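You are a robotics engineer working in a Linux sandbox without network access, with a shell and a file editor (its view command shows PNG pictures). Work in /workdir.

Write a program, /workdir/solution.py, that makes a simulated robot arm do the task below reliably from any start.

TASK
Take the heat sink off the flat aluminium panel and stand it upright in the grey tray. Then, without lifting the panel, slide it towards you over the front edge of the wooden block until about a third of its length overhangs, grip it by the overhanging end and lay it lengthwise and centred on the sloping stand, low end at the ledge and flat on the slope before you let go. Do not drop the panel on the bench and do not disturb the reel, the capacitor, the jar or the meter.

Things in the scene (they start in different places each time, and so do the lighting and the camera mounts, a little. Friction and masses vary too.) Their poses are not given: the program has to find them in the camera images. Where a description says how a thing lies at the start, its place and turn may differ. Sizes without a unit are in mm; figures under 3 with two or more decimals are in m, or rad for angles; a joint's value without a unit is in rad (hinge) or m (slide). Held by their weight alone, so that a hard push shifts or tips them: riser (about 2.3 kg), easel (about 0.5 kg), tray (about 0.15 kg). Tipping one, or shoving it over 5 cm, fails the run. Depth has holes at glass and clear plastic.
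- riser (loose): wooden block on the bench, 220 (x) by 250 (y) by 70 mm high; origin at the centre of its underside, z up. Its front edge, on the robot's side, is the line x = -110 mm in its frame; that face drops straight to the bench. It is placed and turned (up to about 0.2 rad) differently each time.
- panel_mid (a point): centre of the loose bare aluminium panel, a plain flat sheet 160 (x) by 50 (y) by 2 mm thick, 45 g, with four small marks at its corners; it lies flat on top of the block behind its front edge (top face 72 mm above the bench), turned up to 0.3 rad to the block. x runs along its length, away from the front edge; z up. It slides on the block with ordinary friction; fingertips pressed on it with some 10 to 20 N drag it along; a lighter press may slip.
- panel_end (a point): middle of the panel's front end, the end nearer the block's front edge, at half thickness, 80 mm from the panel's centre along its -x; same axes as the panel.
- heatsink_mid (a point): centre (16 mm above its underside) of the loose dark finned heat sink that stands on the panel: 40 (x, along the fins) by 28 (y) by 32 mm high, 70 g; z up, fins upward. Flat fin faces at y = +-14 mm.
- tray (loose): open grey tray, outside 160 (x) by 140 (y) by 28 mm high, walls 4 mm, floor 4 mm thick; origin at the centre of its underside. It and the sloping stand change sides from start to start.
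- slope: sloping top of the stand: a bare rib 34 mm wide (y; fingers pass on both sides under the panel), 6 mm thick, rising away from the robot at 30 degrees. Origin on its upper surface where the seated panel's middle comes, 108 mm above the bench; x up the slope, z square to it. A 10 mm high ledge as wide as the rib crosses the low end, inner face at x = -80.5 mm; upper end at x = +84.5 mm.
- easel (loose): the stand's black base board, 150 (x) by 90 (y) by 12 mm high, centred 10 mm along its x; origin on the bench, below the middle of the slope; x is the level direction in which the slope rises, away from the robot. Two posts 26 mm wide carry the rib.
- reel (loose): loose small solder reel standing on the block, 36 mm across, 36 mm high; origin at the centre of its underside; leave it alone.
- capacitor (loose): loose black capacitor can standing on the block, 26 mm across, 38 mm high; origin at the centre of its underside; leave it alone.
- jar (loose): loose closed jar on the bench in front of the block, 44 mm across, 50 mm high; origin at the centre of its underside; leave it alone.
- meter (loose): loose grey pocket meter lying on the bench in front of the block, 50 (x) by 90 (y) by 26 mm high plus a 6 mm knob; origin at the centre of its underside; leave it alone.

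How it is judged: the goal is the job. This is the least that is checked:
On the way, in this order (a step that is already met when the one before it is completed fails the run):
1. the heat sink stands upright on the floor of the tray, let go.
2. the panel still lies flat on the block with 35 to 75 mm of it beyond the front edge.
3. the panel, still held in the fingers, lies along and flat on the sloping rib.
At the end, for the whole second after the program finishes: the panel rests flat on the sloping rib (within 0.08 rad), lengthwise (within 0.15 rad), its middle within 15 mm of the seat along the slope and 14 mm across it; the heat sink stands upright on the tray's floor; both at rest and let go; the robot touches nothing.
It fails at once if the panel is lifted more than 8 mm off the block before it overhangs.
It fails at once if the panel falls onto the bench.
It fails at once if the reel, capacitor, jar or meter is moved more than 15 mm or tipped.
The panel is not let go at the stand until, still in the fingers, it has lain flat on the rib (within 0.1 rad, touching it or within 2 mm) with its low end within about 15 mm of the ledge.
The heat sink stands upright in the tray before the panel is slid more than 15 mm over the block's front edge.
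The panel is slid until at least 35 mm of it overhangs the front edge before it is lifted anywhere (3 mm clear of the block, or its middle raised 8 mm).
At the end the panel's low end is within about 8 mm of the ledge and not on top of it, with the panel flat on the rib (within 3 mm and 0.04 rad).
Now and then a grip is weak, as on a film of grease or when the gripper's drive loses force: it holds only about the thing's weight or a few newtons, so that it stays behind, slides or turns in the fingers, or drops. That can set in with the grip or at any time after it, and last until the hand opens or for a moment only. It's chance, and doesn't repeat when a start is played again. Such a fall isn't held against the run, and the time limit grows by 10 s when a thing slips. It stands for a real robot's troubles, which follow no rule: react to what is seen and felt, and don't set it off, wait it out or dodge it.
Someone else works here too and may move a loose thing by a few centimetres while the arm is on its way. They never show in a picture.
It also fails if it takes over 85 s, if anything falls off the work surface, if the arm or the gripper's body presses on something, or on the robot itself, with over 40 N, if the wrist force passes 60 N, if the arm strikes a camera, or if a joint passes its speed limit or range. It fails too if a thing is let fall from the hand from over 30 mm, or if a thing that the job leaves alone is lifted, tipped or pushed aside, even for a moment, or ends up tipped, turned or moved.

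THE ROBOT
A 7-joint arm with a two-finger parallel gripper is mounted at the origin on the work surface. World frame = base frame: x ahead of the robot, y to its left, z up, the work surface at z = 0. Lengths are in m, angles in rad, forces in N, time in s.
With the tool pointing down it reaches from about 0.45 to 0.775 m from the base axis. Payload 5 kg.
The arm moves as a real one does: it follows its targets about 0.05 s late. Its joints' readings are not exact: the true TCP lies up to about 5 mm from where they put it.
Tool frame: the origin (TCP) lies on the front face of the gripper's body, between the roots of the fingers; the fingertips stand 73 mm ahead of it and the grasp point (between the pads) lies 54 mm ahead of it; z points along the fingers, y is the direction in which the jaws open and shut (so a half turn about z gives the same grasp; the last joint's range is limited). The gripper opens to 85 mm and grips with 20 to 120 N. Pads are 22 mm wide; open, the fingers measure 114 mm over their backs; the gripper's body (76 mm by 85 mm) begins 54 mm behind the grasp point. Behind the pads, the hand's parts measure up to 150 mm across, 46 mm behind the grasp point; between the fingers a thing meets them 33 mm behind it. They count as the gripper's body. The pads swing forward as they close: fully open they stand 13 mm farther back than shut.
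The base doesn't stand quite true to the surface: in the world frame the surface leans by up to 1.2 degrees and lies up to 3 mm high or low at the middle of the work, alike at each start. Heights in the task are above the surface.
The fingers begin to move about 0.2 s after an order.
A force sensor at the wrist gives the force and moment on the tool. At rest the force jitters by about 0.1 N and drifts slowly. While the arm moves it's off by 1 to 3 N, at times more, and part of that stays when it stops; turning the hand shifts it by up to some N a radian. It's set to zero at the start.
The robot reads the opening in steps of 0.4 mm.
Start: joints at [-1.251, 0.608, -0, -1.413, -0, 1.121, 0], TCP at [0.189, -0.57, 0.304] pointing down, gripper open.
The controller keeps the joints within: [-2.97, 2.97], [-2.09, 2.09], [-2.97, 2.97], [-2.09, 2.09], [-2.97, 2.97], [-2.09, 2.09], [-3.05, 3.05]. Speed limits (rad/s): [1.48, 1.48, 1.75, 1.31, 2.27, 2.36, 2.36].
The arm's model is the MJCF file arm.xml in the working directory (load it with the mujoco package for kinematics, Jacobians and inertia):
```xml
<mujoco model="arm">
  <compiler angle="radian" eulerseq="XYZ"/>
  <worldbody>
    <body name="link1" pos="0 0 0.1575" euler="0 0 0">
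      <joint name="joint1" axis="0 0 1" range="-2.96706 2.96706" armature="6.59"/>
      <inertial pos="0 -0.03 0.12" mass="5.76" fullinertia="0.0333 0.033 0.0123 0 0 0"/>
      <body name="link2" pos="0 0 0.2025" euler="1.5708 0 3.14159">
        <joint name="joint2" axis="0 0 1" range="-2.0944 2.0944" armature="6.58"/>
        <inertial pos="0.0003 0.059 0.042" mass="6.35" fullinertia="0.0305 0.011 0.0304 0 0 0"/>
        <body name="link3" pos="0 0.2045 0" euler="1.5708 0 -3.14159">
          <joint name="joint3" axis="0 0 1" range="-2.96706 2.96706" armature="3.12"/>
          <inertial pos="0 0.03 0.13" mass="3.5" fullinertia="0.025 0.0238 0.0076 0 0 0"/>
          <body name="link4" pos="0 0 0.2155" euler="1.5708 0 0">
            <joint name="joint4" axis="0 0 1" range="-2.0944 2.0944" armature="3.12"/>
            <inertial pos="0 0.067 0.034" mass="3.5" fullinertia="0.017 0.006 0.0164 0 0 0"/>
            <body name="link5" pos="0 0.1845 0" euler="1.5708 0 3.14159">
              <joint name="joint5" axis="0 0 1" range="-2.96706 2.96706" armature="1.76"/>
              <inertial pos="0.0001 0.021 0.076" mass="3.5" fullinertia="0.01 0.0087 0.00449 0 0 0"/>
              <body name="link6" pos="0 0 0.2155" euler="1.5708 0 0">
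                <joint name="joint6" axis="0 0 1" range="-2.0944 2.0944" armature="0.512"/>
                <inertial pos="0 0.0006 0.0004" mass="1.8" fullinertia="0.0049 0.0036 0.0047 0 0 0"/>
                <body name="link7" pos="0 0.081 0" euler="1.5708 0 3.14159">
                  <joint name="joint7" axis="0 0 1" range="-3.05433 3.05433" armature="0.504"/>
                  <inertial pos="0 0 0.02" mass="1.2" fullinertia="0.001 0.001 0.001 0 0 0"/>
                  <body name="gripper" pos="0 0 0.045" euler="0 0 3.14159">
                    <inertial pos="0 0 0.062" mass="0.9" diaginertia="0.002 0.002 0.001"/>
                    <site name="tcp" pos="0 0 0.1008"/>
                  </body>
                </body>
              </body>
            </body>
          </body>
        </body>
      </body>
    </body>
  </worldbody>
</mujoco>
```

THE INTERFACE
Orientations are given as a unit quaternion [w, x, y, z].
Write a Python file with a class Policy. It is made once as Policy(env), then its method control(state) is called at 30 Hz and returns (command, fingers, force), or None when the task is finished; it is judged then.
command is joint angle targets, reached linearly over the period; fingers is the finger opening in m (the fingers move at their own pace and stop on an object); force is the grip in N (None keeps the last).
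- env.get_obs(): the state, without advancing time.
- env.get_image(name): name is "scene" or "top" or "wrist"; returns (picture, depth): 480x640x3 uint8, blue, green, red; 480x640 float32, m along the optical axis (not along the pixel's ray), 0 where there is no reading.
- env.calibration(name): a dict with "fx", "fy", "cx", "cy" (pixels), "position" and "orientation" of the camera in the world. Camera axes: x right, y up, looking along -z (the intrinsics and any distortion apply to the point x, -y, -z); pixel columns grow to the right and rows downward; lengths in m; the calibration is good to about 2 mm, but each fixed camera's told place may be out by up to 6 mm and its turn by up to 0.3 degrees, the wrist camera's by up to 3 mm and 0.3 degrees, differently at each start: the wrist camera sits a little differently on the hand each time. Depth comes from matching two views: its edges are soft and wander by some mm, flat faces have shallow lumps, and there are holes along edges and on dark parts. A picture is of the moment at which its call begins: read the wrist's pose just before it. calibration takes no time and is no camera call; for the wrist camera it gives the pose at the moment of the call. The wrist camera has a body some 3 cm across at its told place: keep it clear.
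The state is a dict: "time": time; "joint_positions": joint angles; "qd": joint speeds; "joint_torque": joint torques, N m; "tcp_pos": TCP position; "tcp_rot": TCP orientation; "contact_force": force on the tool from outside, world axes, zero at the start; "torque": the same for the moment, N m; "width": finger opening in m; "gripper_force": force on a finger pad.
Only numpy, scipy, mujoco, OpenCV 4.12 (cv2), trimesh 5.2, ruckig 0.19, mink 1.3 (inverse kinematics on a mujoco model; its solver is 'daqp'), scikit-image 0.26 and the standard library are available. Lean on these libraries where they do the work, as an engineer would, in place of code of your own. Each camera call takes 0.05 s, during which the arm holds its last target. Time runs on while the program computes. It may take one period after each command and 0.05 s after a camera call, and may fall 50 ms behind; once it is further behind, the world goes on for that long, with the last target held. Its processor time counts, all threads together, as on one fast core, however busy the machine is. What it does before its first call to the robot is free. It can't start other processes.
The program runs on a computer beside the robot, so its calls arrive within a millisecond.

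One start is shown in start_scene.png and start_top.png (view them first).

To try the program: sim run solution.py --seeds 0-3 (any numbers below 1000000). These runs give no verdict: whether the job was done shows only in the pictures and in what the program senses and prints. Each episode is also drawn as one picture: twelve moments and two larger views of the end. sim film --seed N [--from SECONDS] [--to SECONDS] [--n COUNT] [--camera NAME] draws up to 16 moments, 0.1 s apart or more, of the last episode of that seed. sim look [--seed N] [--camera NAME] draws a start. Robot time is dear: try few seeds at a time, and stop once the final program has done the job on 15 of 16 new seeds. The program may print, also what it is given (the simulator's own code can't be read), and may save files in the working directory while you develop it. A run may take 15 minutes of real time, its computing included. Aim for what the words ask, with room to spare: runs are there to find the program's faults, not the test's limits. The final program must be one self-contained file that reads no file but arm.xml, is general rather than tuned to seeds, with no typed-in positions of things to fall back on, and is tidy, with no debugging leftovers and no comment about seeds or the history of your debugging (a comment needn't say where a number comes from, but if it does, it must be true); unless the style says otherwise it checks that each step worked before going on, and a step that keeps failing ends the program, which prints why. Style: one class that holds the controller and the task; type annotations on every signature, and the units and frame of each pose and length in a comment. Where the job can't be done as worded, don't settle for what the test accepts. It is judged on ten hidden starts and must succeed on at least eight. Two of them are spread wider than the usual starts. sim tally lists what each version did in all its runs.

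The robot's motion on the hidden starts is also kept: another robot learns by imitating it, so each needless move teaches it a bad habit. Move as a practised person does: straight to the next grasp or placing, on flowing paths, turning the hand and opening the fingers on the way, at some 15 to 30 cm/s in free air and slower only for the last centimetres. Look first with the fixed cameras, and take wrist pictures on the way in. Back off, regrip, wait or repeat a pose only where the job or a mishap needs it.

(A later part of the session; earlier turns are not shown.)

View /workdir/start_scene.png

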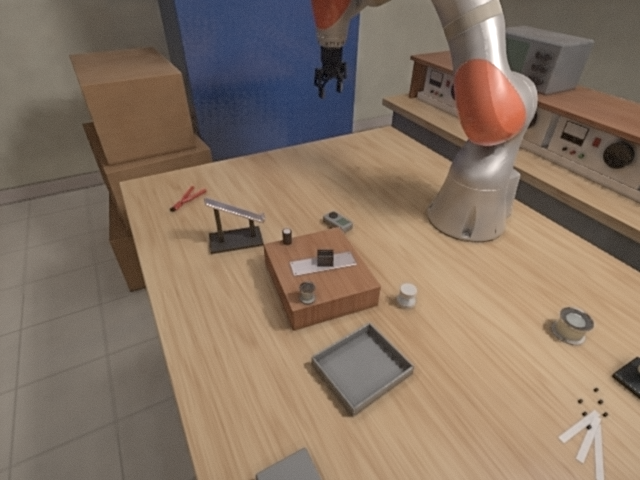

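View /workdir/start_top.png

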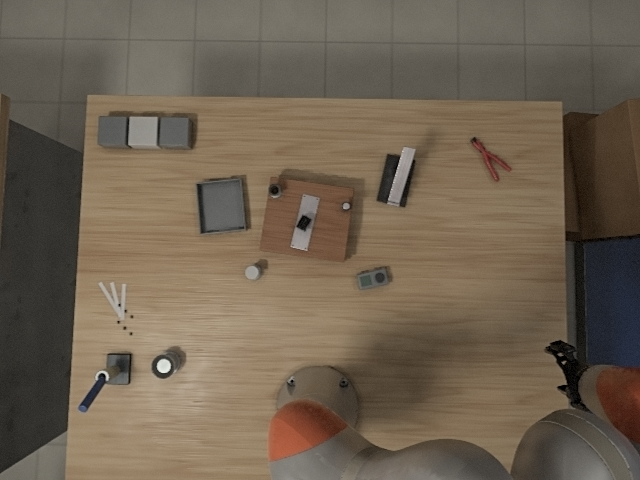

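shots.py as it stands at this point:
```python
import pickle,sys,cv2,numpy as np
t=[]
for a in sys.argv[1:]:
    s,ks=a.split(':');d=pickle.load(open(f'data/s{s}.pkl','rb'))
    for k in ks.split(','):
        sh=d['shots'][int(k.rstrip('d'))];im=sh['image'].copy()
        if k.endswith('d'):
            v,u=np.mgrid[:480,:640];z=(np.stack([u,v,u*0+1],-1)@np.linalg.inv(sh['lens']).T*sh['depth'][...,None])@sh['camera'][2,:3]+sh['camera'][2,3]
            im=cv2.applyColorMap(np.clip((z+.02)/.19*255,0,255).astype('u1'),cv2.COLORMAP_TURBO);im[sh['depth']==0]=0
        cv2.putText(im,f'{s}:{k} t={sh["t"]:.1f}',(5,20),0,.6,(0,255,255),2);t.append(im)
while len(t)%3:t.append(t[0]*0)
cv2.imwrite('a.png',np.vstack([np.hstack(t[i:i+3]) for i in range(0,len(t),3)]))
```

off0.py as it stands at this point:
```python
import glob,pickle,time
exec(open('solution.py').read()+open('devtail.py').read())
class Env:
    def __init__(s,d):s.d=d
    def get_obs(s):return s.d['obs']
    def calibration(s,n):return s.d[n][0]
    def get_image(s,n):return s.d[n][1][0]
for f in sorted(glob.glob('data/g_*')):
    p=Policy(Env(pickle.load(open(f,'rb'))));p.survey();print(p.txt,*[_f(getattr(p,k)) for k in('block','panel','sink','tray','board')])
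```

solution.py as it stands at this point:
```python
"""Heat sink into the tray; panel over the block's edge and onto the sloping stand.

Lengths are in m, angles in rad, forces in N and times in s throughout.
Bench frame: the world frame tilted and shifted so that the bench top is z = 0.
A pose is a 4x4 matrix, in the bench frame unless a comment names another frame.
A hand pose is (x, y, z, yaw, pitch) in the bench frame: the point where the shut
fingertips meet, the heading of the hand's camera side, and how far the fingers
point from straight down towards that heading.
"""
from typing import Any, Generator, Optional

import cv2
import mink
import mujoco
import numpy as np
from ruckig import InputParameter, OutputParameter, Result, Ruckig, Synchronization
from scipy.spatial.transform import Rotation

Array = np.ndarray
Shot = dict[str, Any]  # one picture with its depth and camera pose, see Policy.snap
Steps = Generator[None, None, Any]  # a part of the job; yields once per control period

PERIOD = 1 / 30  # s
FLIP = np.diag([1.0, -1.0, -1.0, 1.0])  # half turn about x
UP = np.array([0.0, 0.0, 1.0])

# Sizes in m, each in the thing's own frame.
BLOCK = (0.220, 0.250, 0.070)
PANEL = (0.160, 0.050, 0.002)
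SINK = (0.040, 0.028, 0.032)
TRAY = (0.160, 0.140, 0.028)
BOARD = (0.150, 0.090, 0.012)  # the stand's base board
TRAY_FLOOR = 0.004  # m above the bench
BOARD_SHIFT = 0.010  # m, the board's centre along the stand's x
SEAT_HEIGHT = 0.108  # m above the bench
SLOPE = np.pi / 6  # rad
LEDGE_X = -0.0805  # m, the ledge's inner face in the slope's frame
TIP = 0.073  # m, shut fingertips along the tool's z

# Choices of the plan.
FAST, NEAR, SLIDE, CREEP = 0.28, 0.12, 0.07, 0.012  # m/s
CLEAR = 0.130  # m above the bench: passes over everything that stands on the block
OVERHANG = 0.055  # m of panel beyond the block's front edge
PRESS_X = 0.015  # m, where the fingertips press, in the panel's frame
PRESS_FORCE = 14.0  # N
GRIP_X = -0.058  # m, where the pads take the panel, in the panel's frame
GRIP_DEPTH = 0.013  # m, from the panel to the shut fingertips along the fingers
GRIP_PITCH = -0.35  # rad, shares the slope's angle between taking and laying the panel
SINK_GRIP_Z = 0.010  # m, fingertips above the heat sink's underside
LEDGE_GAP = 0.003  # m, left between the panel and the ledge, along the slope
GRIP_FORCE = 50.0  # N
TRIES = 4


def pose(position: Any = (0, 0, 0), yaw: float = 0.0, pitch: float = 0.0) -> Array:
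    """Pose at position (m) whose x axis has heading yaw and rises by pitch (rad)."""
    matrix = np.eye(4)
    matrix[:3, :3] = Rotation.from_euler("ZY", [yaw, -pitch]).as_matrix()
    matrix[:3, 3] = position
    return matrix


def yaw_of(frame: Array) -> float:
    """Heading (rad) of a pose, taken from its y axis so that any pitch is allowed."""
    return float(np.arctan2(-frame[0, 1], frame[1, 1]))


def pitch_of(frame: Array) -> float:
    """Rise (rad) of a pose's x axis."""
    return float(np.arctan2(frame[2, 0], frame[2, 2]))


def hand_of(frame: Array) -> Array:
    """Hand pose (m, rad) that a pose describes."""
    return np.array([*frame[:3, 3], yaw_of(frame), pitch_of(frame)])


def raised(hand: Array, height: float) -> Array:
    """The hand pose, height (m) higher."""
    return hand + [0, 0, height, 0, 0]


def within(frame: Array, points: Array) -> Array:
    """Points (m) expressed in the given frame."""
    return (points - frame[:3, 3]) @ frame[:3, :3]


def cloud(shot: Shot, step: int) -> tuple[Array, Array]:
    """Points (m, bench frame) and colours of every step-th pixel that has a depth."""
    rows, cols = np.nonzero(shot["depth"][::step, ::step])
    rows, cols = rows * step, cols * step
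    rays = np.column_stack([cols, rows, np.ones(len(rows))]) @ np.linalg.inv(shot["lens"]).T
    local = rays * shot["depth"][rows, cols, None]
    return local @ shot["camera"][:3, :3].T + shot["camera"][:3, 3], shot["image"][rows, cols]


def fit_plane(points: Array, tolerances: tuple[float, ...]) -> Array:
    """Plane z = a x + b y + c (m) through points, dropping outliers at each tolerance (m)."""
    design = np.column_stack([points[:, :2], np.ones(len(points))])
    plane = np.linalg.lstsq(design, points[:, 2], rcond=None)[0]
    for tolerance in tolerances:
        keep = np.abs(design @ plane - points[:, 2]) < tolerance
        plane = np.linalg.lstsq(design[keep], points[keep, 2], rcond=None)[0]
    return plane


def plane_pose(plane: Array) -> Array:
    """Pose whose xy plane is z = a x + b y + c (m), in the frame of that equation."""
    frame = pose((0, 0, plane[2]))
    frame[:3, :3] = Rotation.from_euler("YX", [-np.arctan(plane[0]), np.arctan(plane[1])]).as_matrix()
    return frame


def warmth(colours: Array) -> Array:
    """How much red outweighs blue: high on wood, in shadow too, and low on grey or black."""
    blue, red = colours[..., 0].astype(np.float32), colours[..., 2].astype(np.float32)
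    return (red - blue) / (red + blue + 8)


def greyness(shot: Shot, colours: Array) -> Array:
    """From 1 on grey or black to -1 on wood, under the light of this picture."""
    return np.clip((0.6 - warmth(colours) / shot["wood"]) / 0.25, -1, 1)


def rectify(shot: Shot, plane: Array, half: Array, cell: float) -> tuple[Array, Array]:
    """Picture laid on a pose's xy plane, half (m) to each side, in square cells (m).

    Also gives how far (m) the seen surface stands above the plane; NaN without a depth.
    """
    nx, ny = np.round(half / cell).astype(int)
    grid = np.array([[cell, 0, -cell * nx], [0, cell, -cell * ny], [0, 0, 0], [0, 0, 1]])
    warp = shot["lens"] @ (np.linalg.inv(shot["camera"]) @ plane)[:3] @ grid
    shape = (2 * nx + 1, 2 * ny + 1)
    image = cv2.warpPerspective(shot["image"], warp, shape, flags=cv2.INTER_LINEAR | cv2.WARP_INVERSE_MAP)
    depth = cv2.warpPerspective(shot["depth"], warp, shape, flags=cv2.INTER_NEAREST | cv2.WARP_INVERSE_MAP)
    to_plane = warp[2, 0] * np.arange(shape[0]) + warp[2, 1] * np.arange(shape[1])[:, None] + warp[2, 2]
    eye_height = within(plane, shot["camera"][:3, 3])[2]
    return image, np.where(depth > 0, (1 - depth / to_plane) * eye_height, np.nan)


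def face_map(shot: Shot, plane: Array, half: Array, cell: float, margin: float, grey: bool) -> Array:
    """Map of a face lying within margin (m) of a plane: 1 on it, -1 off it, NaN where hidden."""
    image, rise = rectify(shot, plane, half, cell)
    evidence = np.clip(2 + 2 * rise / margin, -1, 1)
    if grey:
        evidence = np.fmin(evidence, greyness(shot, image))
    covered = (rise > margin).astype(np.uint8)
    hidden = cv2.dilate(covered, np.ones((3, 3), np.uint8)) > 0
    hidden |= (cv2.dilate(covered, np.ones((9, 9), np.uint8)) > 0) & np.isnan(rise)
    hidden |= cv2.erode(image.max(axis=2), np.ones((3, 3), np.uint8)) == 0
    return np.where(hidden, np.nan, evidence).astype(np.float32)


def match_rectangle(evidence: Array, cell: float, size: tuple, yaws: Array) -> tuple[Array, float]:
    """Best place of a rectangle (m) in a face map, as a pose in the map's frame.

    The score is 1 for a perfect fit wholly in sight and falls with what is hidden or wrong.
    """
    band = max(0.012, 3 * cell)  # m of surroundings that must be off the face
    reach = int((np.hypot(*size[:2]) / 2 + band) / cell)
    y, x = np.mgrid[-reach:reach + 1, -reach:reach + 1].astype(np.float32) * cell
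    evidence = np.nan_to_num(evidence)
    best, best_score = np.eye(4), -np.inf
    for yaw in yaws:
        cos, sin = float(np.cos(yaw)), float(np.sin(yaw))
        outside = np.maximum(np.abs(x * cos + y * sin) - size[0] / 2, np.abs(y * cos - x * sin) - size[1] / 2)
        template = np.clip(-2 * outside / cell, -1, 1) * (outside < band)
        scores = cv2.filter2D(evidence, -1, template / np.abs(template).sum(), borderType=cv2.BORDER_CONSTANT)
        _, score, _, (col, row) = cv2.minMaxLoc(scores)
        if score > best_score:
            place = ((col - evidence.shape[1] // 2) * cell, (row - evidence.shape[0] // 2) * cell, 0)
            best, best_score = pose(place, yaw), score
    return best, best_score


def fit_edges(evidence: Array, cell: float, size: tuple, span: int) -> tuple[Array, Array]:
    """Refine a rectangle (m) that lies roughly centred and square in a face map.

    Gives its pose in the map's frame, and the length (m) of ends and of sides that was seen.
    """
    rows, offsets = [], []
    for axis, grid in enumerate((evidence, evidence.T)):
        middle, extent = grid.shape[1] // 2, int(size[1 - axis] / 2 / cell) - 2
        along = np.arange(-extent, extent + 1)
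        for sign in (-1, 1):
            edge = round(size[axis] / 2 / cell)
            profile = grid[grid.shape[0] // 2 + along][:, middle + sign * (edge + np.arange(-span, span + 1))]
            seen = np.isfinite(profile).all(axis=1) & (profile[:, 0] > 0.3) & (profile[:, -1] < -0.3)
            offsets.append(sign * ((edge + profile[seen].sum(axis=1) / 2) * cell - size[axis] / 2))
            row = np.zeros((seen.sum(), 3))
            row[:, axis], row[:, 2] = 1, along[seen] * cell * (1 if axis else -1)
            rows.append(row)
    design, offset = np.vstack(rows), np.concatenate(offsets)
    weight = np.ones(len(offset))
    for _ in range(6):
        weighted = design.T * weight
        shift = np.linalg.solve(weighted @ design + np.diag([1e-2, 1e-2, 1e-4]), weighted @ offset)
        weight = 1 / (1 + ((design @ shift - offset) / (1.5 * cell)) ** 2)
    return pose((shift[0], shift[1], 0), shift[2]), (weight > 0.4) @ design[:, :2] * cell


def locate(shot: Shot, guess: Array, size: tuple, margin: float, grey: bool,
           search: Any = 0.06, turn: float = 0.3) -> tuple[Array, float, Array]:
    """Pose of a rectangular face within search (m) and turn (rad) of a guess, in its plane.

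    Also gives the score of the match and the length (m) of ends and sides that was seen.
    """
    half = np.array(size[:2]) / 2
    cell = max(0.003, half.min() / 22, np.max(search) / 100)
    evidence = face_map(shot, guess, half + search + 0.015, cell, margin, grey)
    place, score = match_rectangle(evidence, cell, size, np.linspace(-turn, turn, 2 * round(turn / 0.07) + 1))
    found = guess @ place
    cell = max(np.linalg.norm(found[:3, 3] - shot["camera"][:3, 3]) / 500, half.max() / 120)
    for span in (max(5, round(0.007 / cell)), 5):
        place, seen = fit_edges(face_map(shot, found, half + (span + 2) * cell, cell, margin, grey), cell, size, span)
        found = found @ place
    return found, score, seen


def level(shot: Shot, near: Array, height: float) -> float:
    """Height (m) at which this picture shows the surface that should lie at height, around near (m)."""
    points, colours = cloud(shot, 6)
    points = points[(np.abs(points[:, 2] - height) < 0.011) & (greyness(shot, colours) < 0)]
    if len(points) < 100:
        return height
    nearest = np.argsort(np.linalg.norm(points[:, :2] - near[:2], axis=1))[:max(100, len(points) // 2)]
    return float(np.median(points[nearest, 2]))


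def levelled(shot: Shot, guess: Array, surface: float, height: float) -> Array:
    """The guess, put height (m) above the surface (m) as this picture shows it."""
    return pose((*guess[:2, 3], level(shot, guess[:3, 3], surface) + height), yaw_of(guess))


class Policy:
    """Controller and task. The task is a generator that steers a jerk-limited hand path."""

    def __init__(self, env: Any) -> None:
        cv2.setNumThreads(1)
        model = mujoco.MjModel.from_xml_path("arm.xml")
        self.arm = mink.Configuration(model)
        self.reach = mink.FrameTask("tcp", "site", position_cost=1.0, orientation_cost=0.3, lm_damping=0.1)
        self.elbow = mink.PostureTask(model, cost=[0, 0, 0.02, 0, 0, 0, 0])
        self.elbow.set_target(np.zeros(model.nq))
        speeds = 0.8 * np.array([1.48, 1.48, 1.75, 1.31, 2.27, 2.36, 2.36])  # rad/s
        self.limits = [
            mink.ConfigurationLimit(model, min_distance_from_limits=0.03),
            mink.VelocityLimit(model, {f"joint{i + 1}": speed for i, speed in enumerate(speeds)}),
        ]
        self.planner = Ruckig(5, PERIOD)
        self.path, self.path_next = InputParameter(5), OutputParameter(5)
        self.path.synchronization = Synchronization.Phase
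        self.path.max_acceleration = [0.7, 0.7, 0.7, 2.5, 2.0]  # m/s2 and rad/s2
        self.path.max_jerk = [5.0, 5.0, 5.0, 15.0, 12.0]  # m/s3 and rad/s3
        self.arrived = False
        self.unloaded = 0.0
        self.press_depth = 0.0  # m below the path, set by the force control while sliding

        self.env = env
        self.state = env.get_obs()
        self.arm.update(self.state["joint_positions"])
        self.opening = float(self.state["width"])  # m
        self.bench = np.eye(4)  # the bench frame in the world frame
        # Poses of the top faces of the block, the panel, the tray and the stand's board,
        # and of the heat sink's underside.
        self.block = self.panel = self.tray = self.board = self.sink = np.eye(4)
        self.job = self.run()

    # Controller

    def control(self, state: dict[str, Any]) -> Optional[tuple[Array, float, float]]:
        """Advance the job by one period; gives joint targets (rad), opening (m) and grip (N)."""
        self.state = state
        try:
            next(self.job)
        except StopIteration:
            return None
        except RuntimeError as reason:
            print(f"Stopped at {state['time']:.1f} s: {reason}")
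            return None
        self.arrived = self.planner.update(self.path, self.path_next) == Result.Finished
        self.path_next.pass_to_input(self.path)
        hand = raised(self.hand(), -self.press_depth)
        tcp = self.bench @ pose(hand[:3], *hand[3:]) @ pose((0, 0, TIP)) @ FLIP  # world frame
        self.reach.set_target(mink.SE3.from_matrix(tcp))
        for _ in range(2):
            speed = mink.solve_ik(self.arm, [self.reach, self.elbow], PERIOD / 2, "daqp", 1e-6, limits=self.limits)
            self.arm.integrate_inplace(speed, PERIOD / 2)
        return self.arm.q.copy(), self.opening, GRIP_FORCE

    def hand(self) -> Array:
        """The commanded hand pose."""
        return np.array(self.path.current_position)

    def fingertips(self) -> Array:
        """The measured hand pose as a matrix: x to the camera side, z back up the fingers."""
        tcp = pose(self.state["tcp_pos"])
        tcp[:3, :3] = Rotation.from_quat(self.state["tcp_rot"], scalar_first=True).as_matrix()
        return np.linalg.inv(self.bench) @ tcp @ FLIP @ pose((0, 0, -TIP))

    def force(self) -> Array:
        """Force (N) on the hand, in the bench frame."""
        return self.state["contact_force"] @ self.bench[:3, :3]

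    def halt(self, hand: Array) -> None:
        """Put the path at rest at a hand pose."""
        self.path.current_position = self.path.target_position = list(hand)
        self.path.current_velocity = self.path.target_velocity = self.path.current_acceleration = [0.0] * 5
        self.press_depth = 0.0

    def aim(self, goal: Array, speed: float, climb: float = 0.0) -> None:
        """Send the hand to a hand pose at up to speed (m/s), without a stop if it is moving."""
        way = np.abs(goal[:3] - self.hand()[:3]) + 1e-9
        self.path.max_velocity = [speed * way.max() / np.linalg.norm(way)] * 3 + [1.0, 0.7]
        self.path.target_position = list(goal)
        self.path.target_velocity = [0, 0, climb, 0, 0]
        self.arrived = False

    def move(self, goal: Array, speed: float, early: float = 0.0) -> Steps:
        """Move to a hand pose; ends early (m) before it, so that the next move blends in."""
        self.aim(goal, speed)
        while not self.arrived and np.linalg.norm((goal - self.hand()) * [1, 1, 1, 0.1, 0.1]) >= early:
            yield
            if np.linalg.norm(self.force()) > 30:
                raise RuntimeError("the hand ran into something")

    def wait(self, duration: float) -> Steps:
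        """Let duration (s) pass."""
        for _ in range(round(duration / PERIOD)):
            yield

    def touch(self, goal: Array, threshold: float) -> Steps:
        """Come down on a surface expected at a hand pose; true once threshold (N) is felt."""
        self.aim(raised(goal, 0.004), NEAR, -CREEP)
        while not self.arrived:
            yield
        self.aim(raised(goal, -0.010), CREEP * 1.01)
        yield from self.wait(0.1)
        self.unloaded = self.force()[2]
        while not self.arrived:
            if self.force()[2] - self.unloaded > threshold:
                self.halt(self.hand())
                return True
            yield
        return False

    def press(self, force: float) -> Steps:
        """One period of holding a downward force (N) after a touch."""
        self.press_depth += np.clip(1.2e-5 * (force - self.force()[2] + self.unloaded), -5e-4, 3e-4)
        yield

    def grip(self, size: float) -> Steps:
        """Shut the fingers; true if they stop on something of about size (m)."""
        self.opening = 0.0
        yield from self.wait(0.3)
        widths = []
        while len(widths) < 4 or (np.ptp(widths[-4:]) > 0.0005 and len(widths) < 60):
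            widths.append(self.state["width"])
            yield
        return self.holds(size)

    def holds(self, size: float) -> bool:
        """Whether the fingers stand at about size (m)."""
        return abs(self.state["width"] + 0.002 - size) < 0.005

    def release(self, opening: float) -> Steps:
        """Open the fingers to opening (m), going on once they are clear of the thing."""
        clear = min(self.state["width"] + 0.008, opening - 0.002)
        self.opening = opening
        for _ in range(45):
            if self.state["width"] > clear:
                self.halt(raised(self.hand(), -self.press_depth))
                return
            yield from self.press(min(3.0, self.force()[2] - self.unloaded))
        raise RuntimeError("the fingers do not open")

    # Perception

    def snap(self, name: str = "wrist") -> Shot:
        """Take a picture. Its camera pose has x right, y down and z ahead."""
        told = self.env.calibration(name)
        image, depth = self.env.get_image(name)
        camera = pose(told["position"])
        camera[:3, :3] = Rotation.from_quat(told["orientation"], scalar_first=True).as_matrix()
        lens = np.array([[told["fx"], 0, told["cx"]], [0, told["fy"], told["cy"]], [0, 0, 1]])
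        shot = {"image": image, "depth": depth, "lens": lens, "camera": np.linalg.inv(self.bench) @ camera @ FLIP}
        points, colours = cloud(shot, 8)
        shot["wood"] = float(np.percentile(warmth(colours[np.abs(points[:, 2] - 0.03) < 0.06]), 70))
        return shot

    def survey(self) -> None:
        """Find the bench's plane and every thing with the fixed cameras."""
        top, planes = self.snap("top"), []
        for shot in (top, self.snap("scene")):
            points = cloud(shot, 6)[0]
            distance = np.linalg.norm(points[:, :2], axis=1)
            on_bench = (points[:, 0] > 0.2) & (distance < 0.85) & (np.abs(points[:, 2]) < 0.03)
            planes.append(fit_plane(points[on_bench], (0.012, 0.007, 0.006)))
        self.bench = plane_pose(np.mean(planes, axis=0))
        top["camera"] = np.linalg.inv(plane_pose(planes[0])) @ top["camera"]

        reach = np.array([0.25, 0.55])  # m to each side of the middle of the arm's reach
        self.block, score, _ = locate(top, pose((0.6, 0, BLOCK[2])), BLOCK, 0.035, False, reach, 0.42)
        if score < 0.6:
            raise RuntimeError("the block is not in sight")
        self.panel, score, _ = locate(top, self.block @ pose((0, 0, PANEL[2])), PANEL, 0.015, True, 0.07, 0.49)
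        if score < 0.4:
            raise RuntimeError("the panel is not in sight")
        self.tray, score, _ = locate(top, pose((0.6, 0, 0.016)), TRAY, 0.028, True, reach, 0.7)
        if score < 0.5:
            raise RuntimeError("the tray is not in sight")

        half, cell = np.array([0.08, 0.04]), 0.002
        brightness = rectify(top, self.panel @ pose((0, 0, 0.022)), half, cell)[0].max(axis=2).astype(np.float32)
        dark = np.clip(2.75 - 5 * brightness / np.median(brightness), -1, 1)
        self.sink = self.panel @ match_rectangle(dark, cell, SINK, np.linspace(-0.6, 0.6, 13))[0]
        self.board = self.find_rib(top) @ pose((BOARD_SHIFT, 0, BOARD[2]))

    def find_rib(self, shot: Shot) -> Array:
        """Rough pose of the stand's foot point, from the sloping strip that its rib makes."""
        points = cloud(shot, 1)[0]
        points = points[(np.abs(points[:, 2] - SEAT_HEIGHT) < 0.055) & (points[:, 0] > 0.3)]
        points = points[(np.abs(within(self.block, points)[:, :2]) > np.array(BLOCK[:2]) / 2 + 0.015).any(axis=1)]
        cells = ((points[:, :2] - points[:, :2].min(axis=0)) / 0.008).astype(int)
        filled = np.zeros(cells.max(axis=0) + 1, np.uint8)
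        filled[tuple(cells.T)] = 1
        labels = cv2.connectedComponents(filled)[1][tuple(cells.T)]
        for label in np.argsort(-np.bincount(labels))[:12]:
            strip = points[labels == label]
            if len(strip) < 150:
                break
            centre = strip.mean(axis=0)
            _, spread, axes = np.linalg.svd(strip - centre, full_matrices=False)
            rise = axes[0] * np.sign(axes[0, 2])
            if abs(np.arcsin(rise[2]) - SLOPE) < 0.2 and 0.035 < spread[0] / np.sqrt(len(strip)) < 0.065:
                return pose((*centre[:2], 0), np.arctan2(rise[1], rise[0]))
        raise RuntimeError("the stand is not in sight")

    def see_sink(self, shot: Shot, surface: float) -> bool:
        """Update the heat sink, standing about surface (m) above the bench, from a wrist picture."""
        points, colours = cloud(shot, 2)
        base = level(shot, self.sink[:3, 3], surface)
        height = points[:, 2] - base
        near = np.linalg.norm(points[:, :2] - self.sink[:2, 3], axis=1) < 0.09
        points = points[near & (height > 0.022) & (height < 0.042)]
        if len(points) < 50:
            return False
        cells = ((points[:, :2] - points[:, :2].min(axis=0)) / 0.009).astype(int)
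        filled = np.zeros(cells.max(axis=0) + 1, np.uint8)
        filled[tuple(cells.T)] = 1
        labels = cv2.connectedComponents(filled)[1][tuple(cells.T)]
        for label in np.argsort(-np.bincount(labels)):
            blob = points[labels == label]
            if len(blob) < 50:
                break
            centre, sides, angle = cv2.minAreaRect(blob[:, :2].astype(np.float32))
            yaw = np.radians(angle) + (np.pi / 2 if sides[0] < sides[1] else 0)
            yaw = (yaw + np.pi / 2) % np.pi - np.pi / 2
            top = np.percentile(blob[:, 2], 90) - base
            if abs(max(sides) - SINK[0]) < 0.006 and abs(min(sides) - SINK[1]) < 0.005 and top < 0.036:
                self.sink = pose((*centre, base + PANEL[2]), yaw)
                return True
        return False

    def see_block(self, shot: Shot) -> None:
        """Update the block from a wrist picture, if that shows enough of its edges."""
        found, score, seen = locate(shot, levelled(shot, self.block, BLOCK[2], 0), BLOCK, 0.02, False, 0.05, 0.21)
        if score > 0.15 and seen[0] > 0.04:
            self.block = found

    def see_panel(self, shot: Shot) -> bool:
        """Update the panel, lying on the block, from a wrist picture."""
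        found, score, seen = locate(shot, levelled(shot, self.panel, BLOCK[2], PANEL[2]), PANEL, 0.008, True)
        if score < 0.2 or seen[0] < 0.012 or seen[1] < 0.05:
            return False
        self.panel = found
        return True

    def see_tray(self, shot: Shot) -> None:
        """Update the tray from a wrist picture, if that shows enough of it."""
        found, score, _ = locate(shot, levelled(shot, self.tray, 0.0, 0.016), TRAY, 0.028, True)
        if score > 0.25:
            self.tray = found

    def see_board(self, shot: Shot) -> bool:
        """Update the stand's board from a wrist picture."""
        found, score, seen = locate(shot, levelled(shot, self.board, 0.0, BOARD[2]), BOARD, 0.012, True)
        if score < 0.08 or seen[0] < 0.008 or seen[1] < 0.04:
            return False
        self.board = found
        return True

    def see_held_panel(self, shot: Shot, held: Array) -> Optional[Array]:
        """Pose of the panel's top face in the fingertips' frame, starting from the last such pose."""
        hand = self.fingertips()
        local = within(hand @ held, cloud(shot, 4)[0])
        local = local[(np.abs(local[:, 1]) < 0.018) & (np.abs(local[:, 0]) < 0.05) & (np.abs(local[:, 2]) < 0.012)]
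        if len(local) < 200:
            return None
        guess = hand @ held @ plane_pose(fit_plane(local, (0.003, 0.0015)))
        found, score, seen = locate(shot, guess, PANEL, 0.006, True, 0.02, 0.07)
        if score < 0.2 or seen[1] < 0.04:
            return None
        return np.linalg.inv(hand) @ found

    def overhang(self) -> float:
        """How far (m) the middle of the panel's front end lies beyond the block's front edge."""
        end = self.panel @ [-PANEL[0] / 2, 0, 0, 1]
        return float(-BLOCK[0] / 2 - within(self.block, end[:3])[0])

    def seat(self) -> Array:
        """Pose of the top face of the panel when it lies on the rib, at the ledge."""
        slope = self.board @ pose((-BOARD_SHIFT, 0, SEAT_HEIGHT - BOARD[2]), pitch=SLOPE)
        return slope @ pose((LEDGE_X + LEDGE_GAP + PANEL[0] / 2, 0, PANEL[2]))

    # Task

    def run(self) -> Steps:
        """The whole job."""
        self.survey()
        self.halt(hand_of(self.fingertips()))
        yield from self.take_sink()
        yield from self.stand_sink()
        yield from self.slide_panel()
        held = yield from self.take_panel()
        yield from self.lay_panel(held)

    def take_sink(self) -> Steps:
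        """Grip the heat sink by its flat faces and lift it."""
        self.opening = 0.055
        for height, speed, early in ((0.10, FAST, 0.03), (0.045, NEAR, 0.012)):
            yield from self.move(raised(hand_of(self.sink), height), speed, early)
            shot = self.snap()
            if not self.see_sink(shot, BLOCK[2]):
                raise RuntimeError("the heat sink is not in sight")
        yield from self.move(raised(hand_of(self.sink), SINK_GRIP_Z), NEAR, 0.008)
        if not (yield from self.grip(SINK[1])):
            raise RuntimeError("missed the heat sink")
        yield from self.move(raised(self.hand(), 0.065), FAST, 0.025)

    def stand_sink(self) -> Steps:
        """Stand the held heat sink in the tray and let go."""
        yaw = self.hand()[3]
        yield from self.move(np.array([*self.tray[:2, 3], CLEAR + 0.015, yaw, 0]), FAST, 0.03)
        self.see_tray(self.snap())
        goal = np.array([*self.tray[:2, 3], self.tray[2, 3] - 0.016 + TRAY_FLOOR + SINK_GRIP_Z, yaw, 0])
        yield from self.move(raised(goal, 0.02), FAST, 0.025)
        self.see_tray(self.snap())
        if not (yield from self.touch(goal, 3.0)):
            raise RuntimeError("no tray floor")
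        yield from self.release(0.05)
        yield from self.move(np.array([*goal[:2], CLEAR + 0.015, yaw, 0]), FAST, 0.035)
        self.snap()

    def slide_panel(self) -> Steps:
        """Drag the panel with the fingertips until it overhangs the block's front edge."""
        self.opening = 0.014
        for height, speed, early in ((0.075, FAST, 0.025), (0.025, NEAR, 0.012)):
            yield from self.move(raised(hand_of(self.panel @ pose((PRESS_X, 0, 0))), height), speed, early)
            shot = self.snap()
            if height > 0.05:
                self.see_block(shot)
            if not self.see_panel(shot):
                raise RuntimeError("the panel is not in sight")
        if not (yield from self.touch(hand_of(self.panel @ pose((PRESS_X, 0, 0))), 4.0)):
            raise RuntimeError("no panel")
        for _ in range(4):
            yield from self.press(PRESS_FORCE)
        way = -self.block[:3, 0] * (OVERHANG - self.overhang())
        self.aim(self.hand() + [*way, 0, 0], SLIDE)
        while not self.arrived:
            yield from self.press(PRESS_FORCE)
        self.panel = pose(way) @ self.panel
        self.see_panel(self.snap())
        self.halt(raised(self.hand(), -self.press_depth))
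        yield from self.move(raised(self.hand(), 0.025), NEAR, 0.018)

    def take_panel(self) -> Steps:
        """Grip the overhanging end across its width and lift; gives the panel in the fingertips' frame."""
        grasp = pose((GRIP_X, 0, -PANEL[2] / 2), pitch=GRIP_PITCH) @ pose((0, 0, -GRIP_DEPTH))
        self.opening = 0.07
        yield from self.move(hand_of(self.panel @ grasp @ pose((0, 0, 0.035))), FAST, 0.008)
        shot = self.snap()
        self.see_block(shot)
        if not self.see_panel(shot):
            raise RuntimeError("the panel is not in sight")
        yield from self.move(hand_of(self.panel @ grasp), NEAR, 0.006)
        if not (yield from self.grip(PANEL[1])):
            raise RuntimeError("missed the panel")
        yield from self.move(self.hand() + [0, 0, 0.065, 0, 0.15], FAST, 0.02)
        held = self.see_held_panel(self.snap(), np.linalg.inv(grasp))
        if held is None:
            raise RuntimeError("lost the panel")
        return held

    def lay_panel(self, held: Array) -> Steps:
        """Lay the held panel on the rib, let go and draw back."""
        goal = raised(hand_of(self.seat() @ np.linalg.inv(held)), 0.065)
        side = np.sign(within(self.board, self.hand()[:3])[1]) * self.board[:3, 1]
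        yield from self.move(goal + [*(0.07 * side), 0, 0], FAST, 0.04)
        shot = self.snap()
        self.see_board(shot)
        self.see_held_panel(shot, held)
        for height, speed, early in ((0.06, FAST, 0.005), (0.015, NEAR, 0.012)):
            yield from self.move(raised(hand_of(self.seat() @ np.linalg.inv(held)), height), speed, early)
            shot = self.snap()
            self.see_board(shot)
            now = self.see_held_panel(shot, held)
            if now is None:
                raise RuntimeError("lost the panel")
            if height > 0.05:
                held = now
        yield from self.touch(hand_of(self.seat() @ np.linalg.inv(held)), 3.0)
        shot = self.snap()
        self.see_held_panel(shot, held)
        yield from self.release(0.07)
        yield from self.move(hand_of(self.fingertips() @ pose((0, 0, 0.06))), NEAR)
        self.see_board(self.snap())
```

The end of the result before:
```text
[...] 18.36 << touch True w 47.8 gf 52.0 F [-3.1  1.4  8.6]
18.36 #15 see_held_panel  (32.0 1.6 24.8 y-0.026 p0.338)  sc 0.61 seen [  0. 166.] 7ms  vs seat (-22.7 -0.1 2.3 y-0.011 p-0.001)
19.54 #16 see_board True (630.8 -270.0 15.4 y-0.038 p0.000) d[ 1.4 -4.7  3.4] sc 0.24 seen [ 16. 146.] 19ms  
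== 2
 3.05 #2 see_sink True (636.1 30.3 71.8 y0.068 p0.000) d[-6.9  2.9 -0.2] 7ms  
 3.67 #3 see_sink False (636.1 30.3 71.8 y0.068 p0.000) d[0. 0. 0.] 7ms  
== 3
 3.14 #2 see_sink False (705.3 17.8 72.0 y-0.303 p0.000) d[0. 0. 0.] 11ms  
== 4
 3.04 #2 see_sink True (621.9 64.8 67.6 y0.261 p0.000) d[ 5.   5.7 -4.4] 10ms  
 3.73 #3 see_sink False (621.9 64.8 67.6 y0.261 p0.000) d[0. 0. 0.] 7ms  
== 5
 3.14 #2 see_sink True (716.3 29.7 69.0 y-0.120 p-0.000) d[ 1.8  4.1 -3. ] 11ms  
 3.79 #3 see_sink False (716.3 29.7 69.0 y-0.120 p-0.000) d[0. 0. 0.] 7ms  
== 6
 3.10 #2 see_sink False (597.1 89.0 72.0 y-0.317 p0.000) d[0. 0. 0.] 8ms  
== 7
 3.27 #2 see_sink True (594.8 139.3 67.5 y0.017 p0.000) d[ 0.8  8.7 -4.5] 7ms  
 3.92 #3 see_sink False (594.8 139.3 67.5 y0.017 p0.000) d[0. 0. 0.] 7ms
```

```bash
cd /workdir; cat > off1.py <<'E'
import pickle
exec(open('solution.py').read())
T=[]
for s in range(8):
    d=pickle.load(open(f'data/s{s}.pkl','rb'))
    for sh in d['shots'][2:4]:
        g=sh['mem']['sink'];p,c=cloud(sh,1);b=level(sh,g[:3,3],.07);l=within(g,p);k=(abs(l[:,:2])<.035).all(1)&(p[:,2]-b<.045)
        im=np.zeros((280,280),'f4');l=l[k];h=p[k,2]-b;o=np.argsort(h);ij=((l[o,:2]+.035)*4000).astype(int)
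        im[ij[:,0],ij[:,1]]=h[o];im=cv2.dilate(im,np.ones((2,2)))
        T.append(cv2.applyColorMap(np.clip(im/.04*255,0,255).astype('u1'),cv2.COLORMAP_TURBO))
        q=l[h>.022];print(s,cv2.minAreaRect(q[:,:2].astype('f4')*1000),np.percentile(h[h>.022],[50,90,99]))
while len(T)%5:T.append(T[0]*0)
cv2.imwrite('b.png',np.vstack([np.hstack(T[i:i+5]) for i in range(0,len(T),5)]))
E
python off1.py; python shots.py 1:12,12d,13,14,15,16
```

View /workdir/b.png

View /workdir/a.png

```text
0 ((-8.14145278930664, 1.3224143981933594), (30.315149307250977, 43.077491760253906), 89.85759735107422) [0.0272885  0.03051351 0.03159442]
1 ((4.151920318603516, -3.2018957138061523), (29.788782119750977, 42.162288665771484), 88.38640594482422) [0.02672011 0.02935975 0.03064888]
1 ((-4.53141975402832, 1.6032028198242188), (52.6212158203125, 69.11365509033203), 7.171072483062744) [0.02910177 0.03228945 0.0374613 ]
2 ((-6.767889022827148, 3.5134811401367188), (29.857357025146484, 43.06214141845703), 86.16311645507812) [0.02639372 0.02931178 0.03054832]
2 ((-3.2459659576416016, 7.024078369140625), (51.8094482421875, 57.052616119384766), 14.462239265441895) [0.02945977 0.03257229 0.03399983]
3 ((-7.663791656494141, 9.334074020385742), (30.194849014282227, 53.50077438354492), 86.50848388671875) [0.02715687 0.03058979 0.03187302]
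4 ((5.380536079406738, 5.561708450317383), (43.56621170043945, 30.80697250366211), 7.736679553985596) [0.02781648 0.03102438 0.03216228]
4 ((-2.2992591857910156, 0.8534049987792969), (49.66412353515625, 66.71337890625), 13.942367553710938) [0.02940373 0.03260555 0.03397443]
5 ((1.1596355438232422, 4.575974464416504), (43.33401107788086, 30.905248641967773), 2.9117825031280518) [0.02743373 0.03065136 0.03186005]
5 ((-4.053735733032227, 7.488012313842773), (50.69252395629883, 56.23530960083008), 13.920495986938477) [0.02913612 0.03225743 0.03398374]
6 ((-8.732019424438477, 4.937699317932129), (53.82254409790039, 30.681577682495117), 4.939576625823975) [0.02759923 0.03078379 0.03214634]
7 ((2.353778839111328, 8.805334091186523), (29.930248260498047, 43.36487579345703), 81.95404052734375) [0.02651838 0.02962794 0.03091712]
7 ((-6.18486213684082, 8.852447509765625), (57.50297164916992, 51.900089263916016), 0.09373687207698822) [0.02934877 0.03255381 0.03632717]
```

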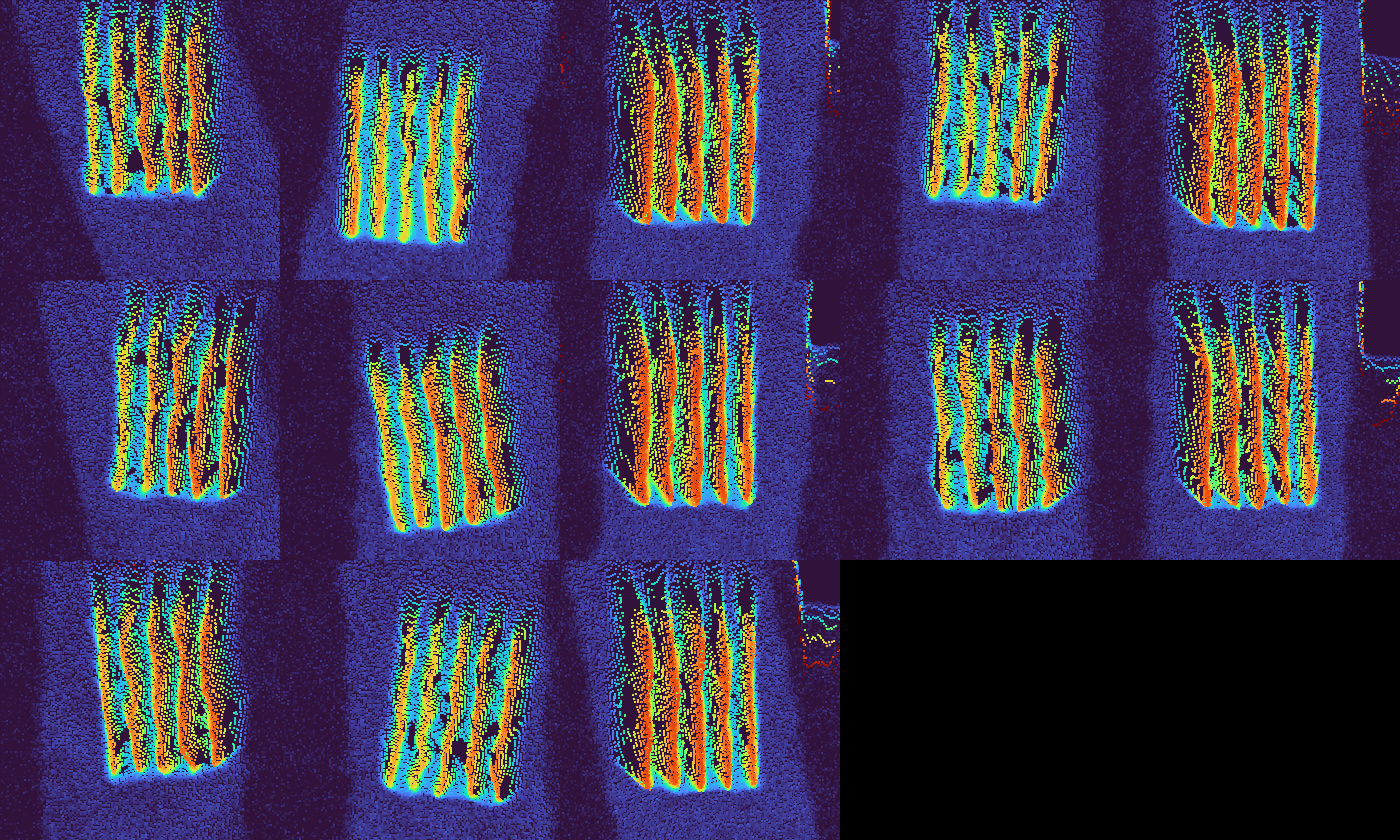

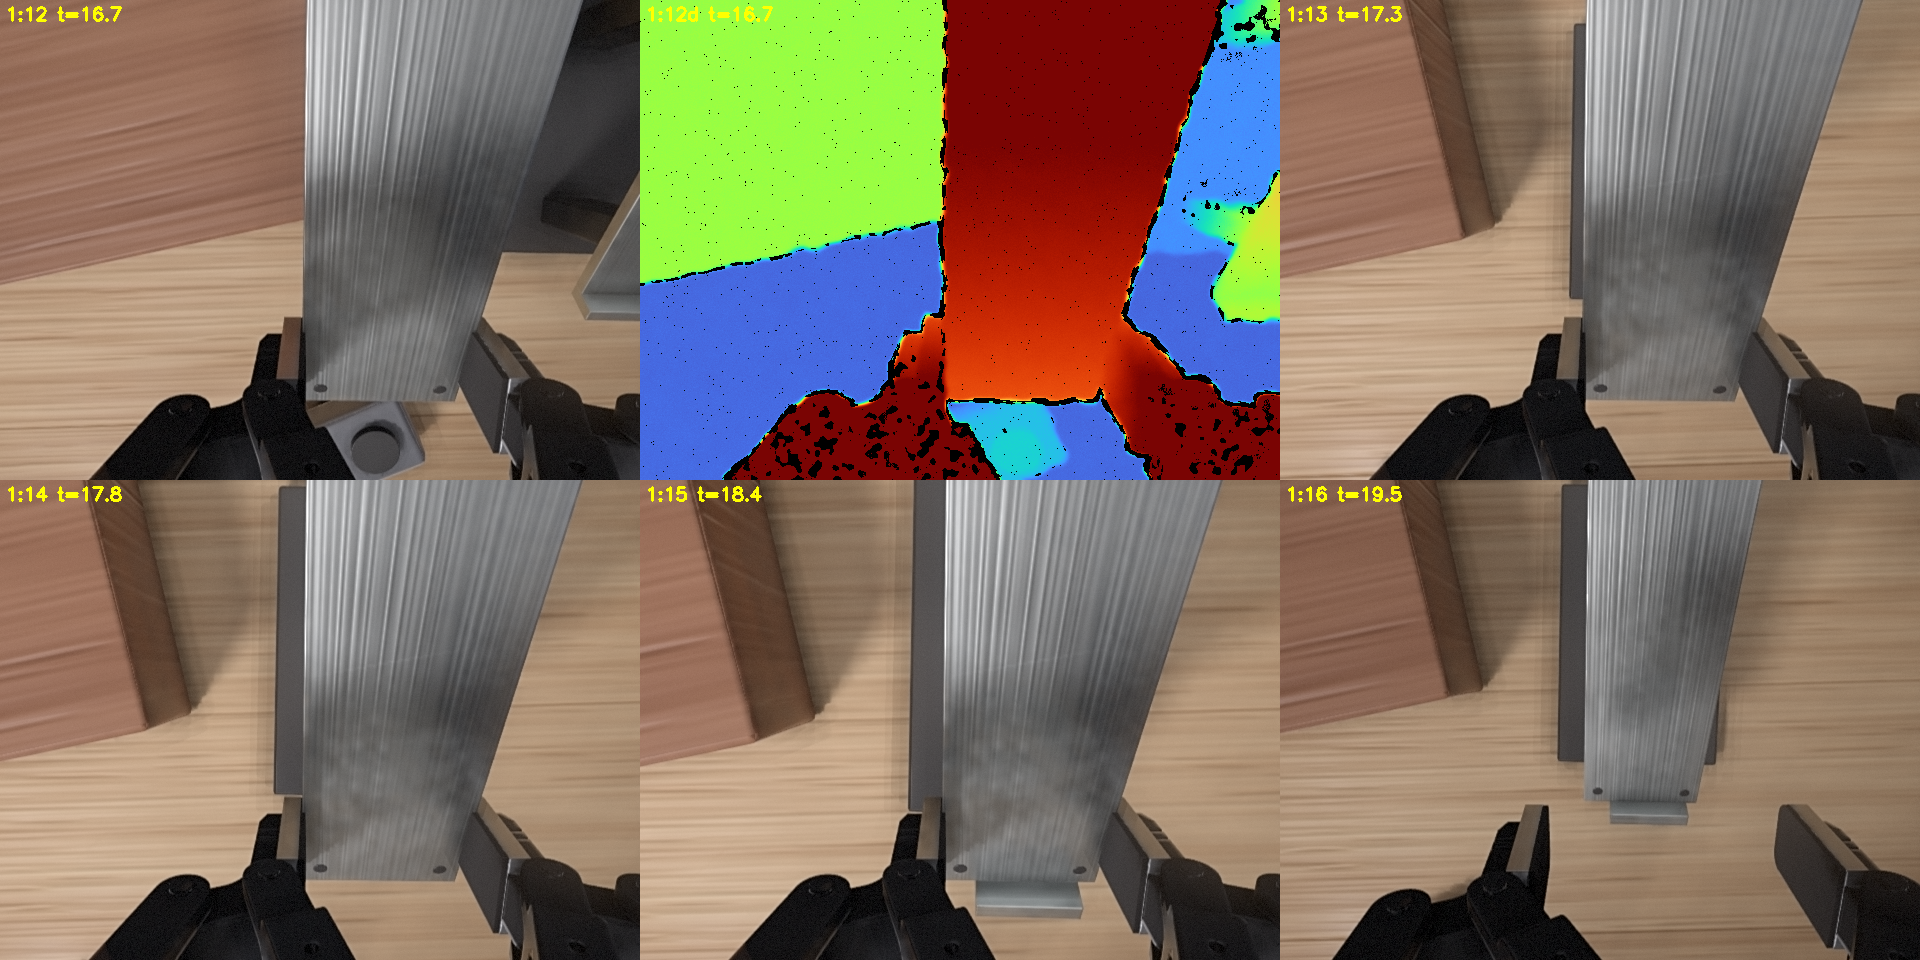

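```bash
cd /workdir; python - <<'E'
s=open('solution.py').read()
def rep(a,b,n=1):
    global s
    assert s.count(a)>=1,a
    s=s.replace(a,b)
rep('''    covered = (rise > margin)''','''    if slots:
        evidence = cv2.morphologyEx(evidence, cv2.MORPH_CLOSE, np.ones((round(slots / cell) | 1,) * 2, np.uint8))
    covered = (rise > margin)''')
rep("margin: float, grey: bool) -> Array:","margin: float, grey: bool, slots: float) -> Array:")
rep("turn: float = 0.3) ->","turn: float = 0.3, slots: float = 0.0) ->")
rep("cell, margin, grey)","cell, margin, grey, slots)")
rep("cell = max(0.003, half.min() / 22, np.max(search) / 100)","cell = max(min(0.003, half.min() / 8), half.min() / 22, np.max(search) / 100)")
a=s.index("        points, colours = cloud(shot, 2)\n        base");b=s.index("    def see_block")
s=s[:a]+'''        guess = levelled(shot, self.sink, surface, PANEL[2] + SINK[2] - 0.003)
        found, score, seen = locate(shot, guess, SINK, 0.008, True, 0.05, 0.42, 0.006)
        if score < 0.5:
            return False
        self.sink = found @ pose((0, 0, 0.003 - SINK[2]))
        return True

'''+s[b:]
a=s.index("        goal = raised(hand_of(self.seat() @ np.linalg.inv(held)), 0.065)");b=s.index("            shot = self.snap()\n            self.see_board(shot)\n            now")
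s=s[:a]+'''        for height, side, speed, early in ((0.06, -0.012, FAST, 0.006), (0.015, 0, NEAR, 0.012)):
            yield from self.move(raised(hand_of(self.seat() @ pose((0, side, 0)) @ np.linalg.inv(held)), height), speed, early)
'''+s[b:]
open('solution.py','w').write(s)
E
cat > off.py <<'E'
import pickle,sys
exec(open('solution.py').read()+open('devtail.py').read())
def load(seed,k):
    d=pickle.load(open(f'data/s{seed}.pkl','rb'));sh=d['shots'][k]
    p=Policy.__new__(Policy);p.__dict__.update(sh['mem']);p.txt=[];p.shots=[0]*(k+1);p.state={'time':sh['t']};p.fingertips=lambda:sh['tips'];p.bench=d['bench']
    return p,sh
E
cat > o2.py <<'E'
exec(open('off.py').read())
for s in range(8):
    for k in(2,3):
        try:p,sh=load(s,k)
        except IndexError:continue
        p.see_sink(sh,.07);print(s,p.txt)
        if k==2:
            for side in(-1,1):
                g=levelled(sh,p.block@pose((.03,side*.1,0)),.07,.031);r=_loc(sh,g,SINK,.008,True,np.array([.07,.02]),.42,.006);print('     other',r[1:])
for k in(12,13,14,15,16):
    p,sh=load(1,k);p.see_board(sh);print(p.txt)
p,sh=load(1,13);g=levelled(sh,p.board,0,.012);e=face_map(sh,g,np.array([.1,.07]),.0006,.012,True,0)
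cv2.imwrite('b.png',cv2.resize(np.nan_to_num(e*127+128,nan=100),None,fx=3,fy=3,interpolation=0))
E
python o2.py
```

View /workdir/b.png

```text
0 [' 2.87 #2 see_sink True (593.0 9.2 70.6 y-0.264 p0.000) d[-5.1  2.5 -1.4] sc 0.89 seen [21. 55.] 76ms  ']
     other (0.6325743198394775, array([0.  , 0.01]))
     other (0.6004157662391663, array([0.0153, 0.0069]))
1 [' 2.94 #2 see_sink True (702.9 -45.6 74.5 y0.119 p0.000) d[ 5.5 -2.9  2.5] sc 0.78 seen [13.  2.] 16ms  ']
     other (0.3570328652858734, array([0., 0.]))
     other (0.5748183727264404, array([0.003 , 0.0071]))
1 [' 3.52 #3 see_sink True (704.8 -45.5 74.3 y0.122 p0.000) d[ 2.3 -0.4 -0.2] sc 0.96 seen [0. 0.] 17ms  ']
2 [' 3.05 #2 see_sink True (638.1 30.3 71.8 y0.033 p0.000) d[-4.8  2.9 -0.2] sc 0.75 seen [18. 14.] 16ms  ']
     other (0.4778885245323181, array([0.0021, 0.0063]))
     other (0.5636360049247742, array([0.0127, 0.0073]))
2 [' 3.67 #3 see_sink True (636.5 28.7 71.8 y0.053 p0.000) d[ 0.4 -1.6 -0. ] sc 0.90 seen [0. 0.] 17ms  ']
3 [' 3.14 #2 see_sink True (707.3 26.6 71.7 y-0.377 p0.000) d[ 2.1  8.7 -0.3] sc 0.85 seen [ 0. 50.] 16ms  ']
     other (0.3722767233848572, array([0.0091, 0.0046]))
     other (0.3946240246295929, array([0.0144, 0.001 ]))
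4 [' 3.04 #2 see_sink True (622.9 64.4 67.6 y0.310 p0.000) d[ 6.   5.3 -4.4] sc 0.89 seen [19. 20.] 16ms  ']
     other (0.4310145676136017, array([0.0021, 0.0053]))
     other (0.5567295551300049, array([0.0175, 0.0081]))
4 [' 3.73 #3 see_sink True (625.2 64.4 67.8 y0.255 p0.000) d[ 3.3 -0.5  0.2] sc 0.94 seen [0. 0.] 16ms  ']
5 [' 3.14 #2 see_sink True (717.6 28.4 69.0 y-0.126 p0.000) d[ 3.1  2.7 -3. ] sc 0.89 seen [13.  7.] 15ms  ']
     other (0.5649884343147278, array([0.0112, 0.0088]))
     other (0.590768575668335, array([0.0011, 0.0121]))
5 [' 3.79 #3 see_sink True (716.8 28.5 69.0 y-0.025 p0.000) d[ 0.5 -1.2 -0.1] sc 0.93 seen [8. 0.] 15ms  ']
6 [' 3.10 #2 see_sink True (596.4 93.7 71.3 y-0.215 p0.000) d[-0.8  4.7 -0.7] sc 0.88 seen [11. 44.] 16ms  ']
     other (0.5799256563186646, array([0.0056, 0.0038]))
     other (0.5129676461219788, array([0.0129, 0.0102]))
7 [' 3.27 #2 see_sink True (596.2 139.9 67.5 y0.045 p0.000) d[ 2.2  9.2 -4.5] sc 0.85 seen [10. 43.] 15ms  ']
     other (0.4283767342567444, array([0., 0.]))
     other (0.5904214978218079, array([0.0134, 0.0067]))
7 [' 3.92 #3 see_sink True (596.0 138.0 67.7 y-0.030 p0.000) d[ 1.1 -1.3  0.2] sc 0.91 seen [8. 2.] 15ms  ']
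['16.68 #12 see_board False (629.5 -265.3 12.0 y-0.037 p0.000) d[0. 0. 0.] sc 0.21 seen [44.  0.] 17ms  ']
['17.32 #13 see_board False (629.5 -265.3 12.0 y-0.037 p0.000) d[0. 0. 0.] sc 0.13 seen [ 0. 88.] 17ms  ']
['17.81 #14 see_board False (629.5 -265.3 12.0 y-0.037 p0.000) d[0. 0. 0.] sc 0.17 seen [  0. 103.] 17ms  ']
['18.36 #15 see_board False (629.5 -265.3 12.0 y-0.037 p0.000) d[0. 0. 0.] sc 0.16 seen [  0. 137.] 17ms  ']
['19.54 #16 see_board True (630.8 -270.0 15.4 y-0.038 p0.000) d[ 1.4 -4.7  3.4] sc 0.24 seen [ 16. 146.] 16ms  ']
[ WARN:0@0.890] global loadsave.cpp:1063 imwrite_ Unsupported depth image for selected encoder is fallbacked to CV_8U.
```

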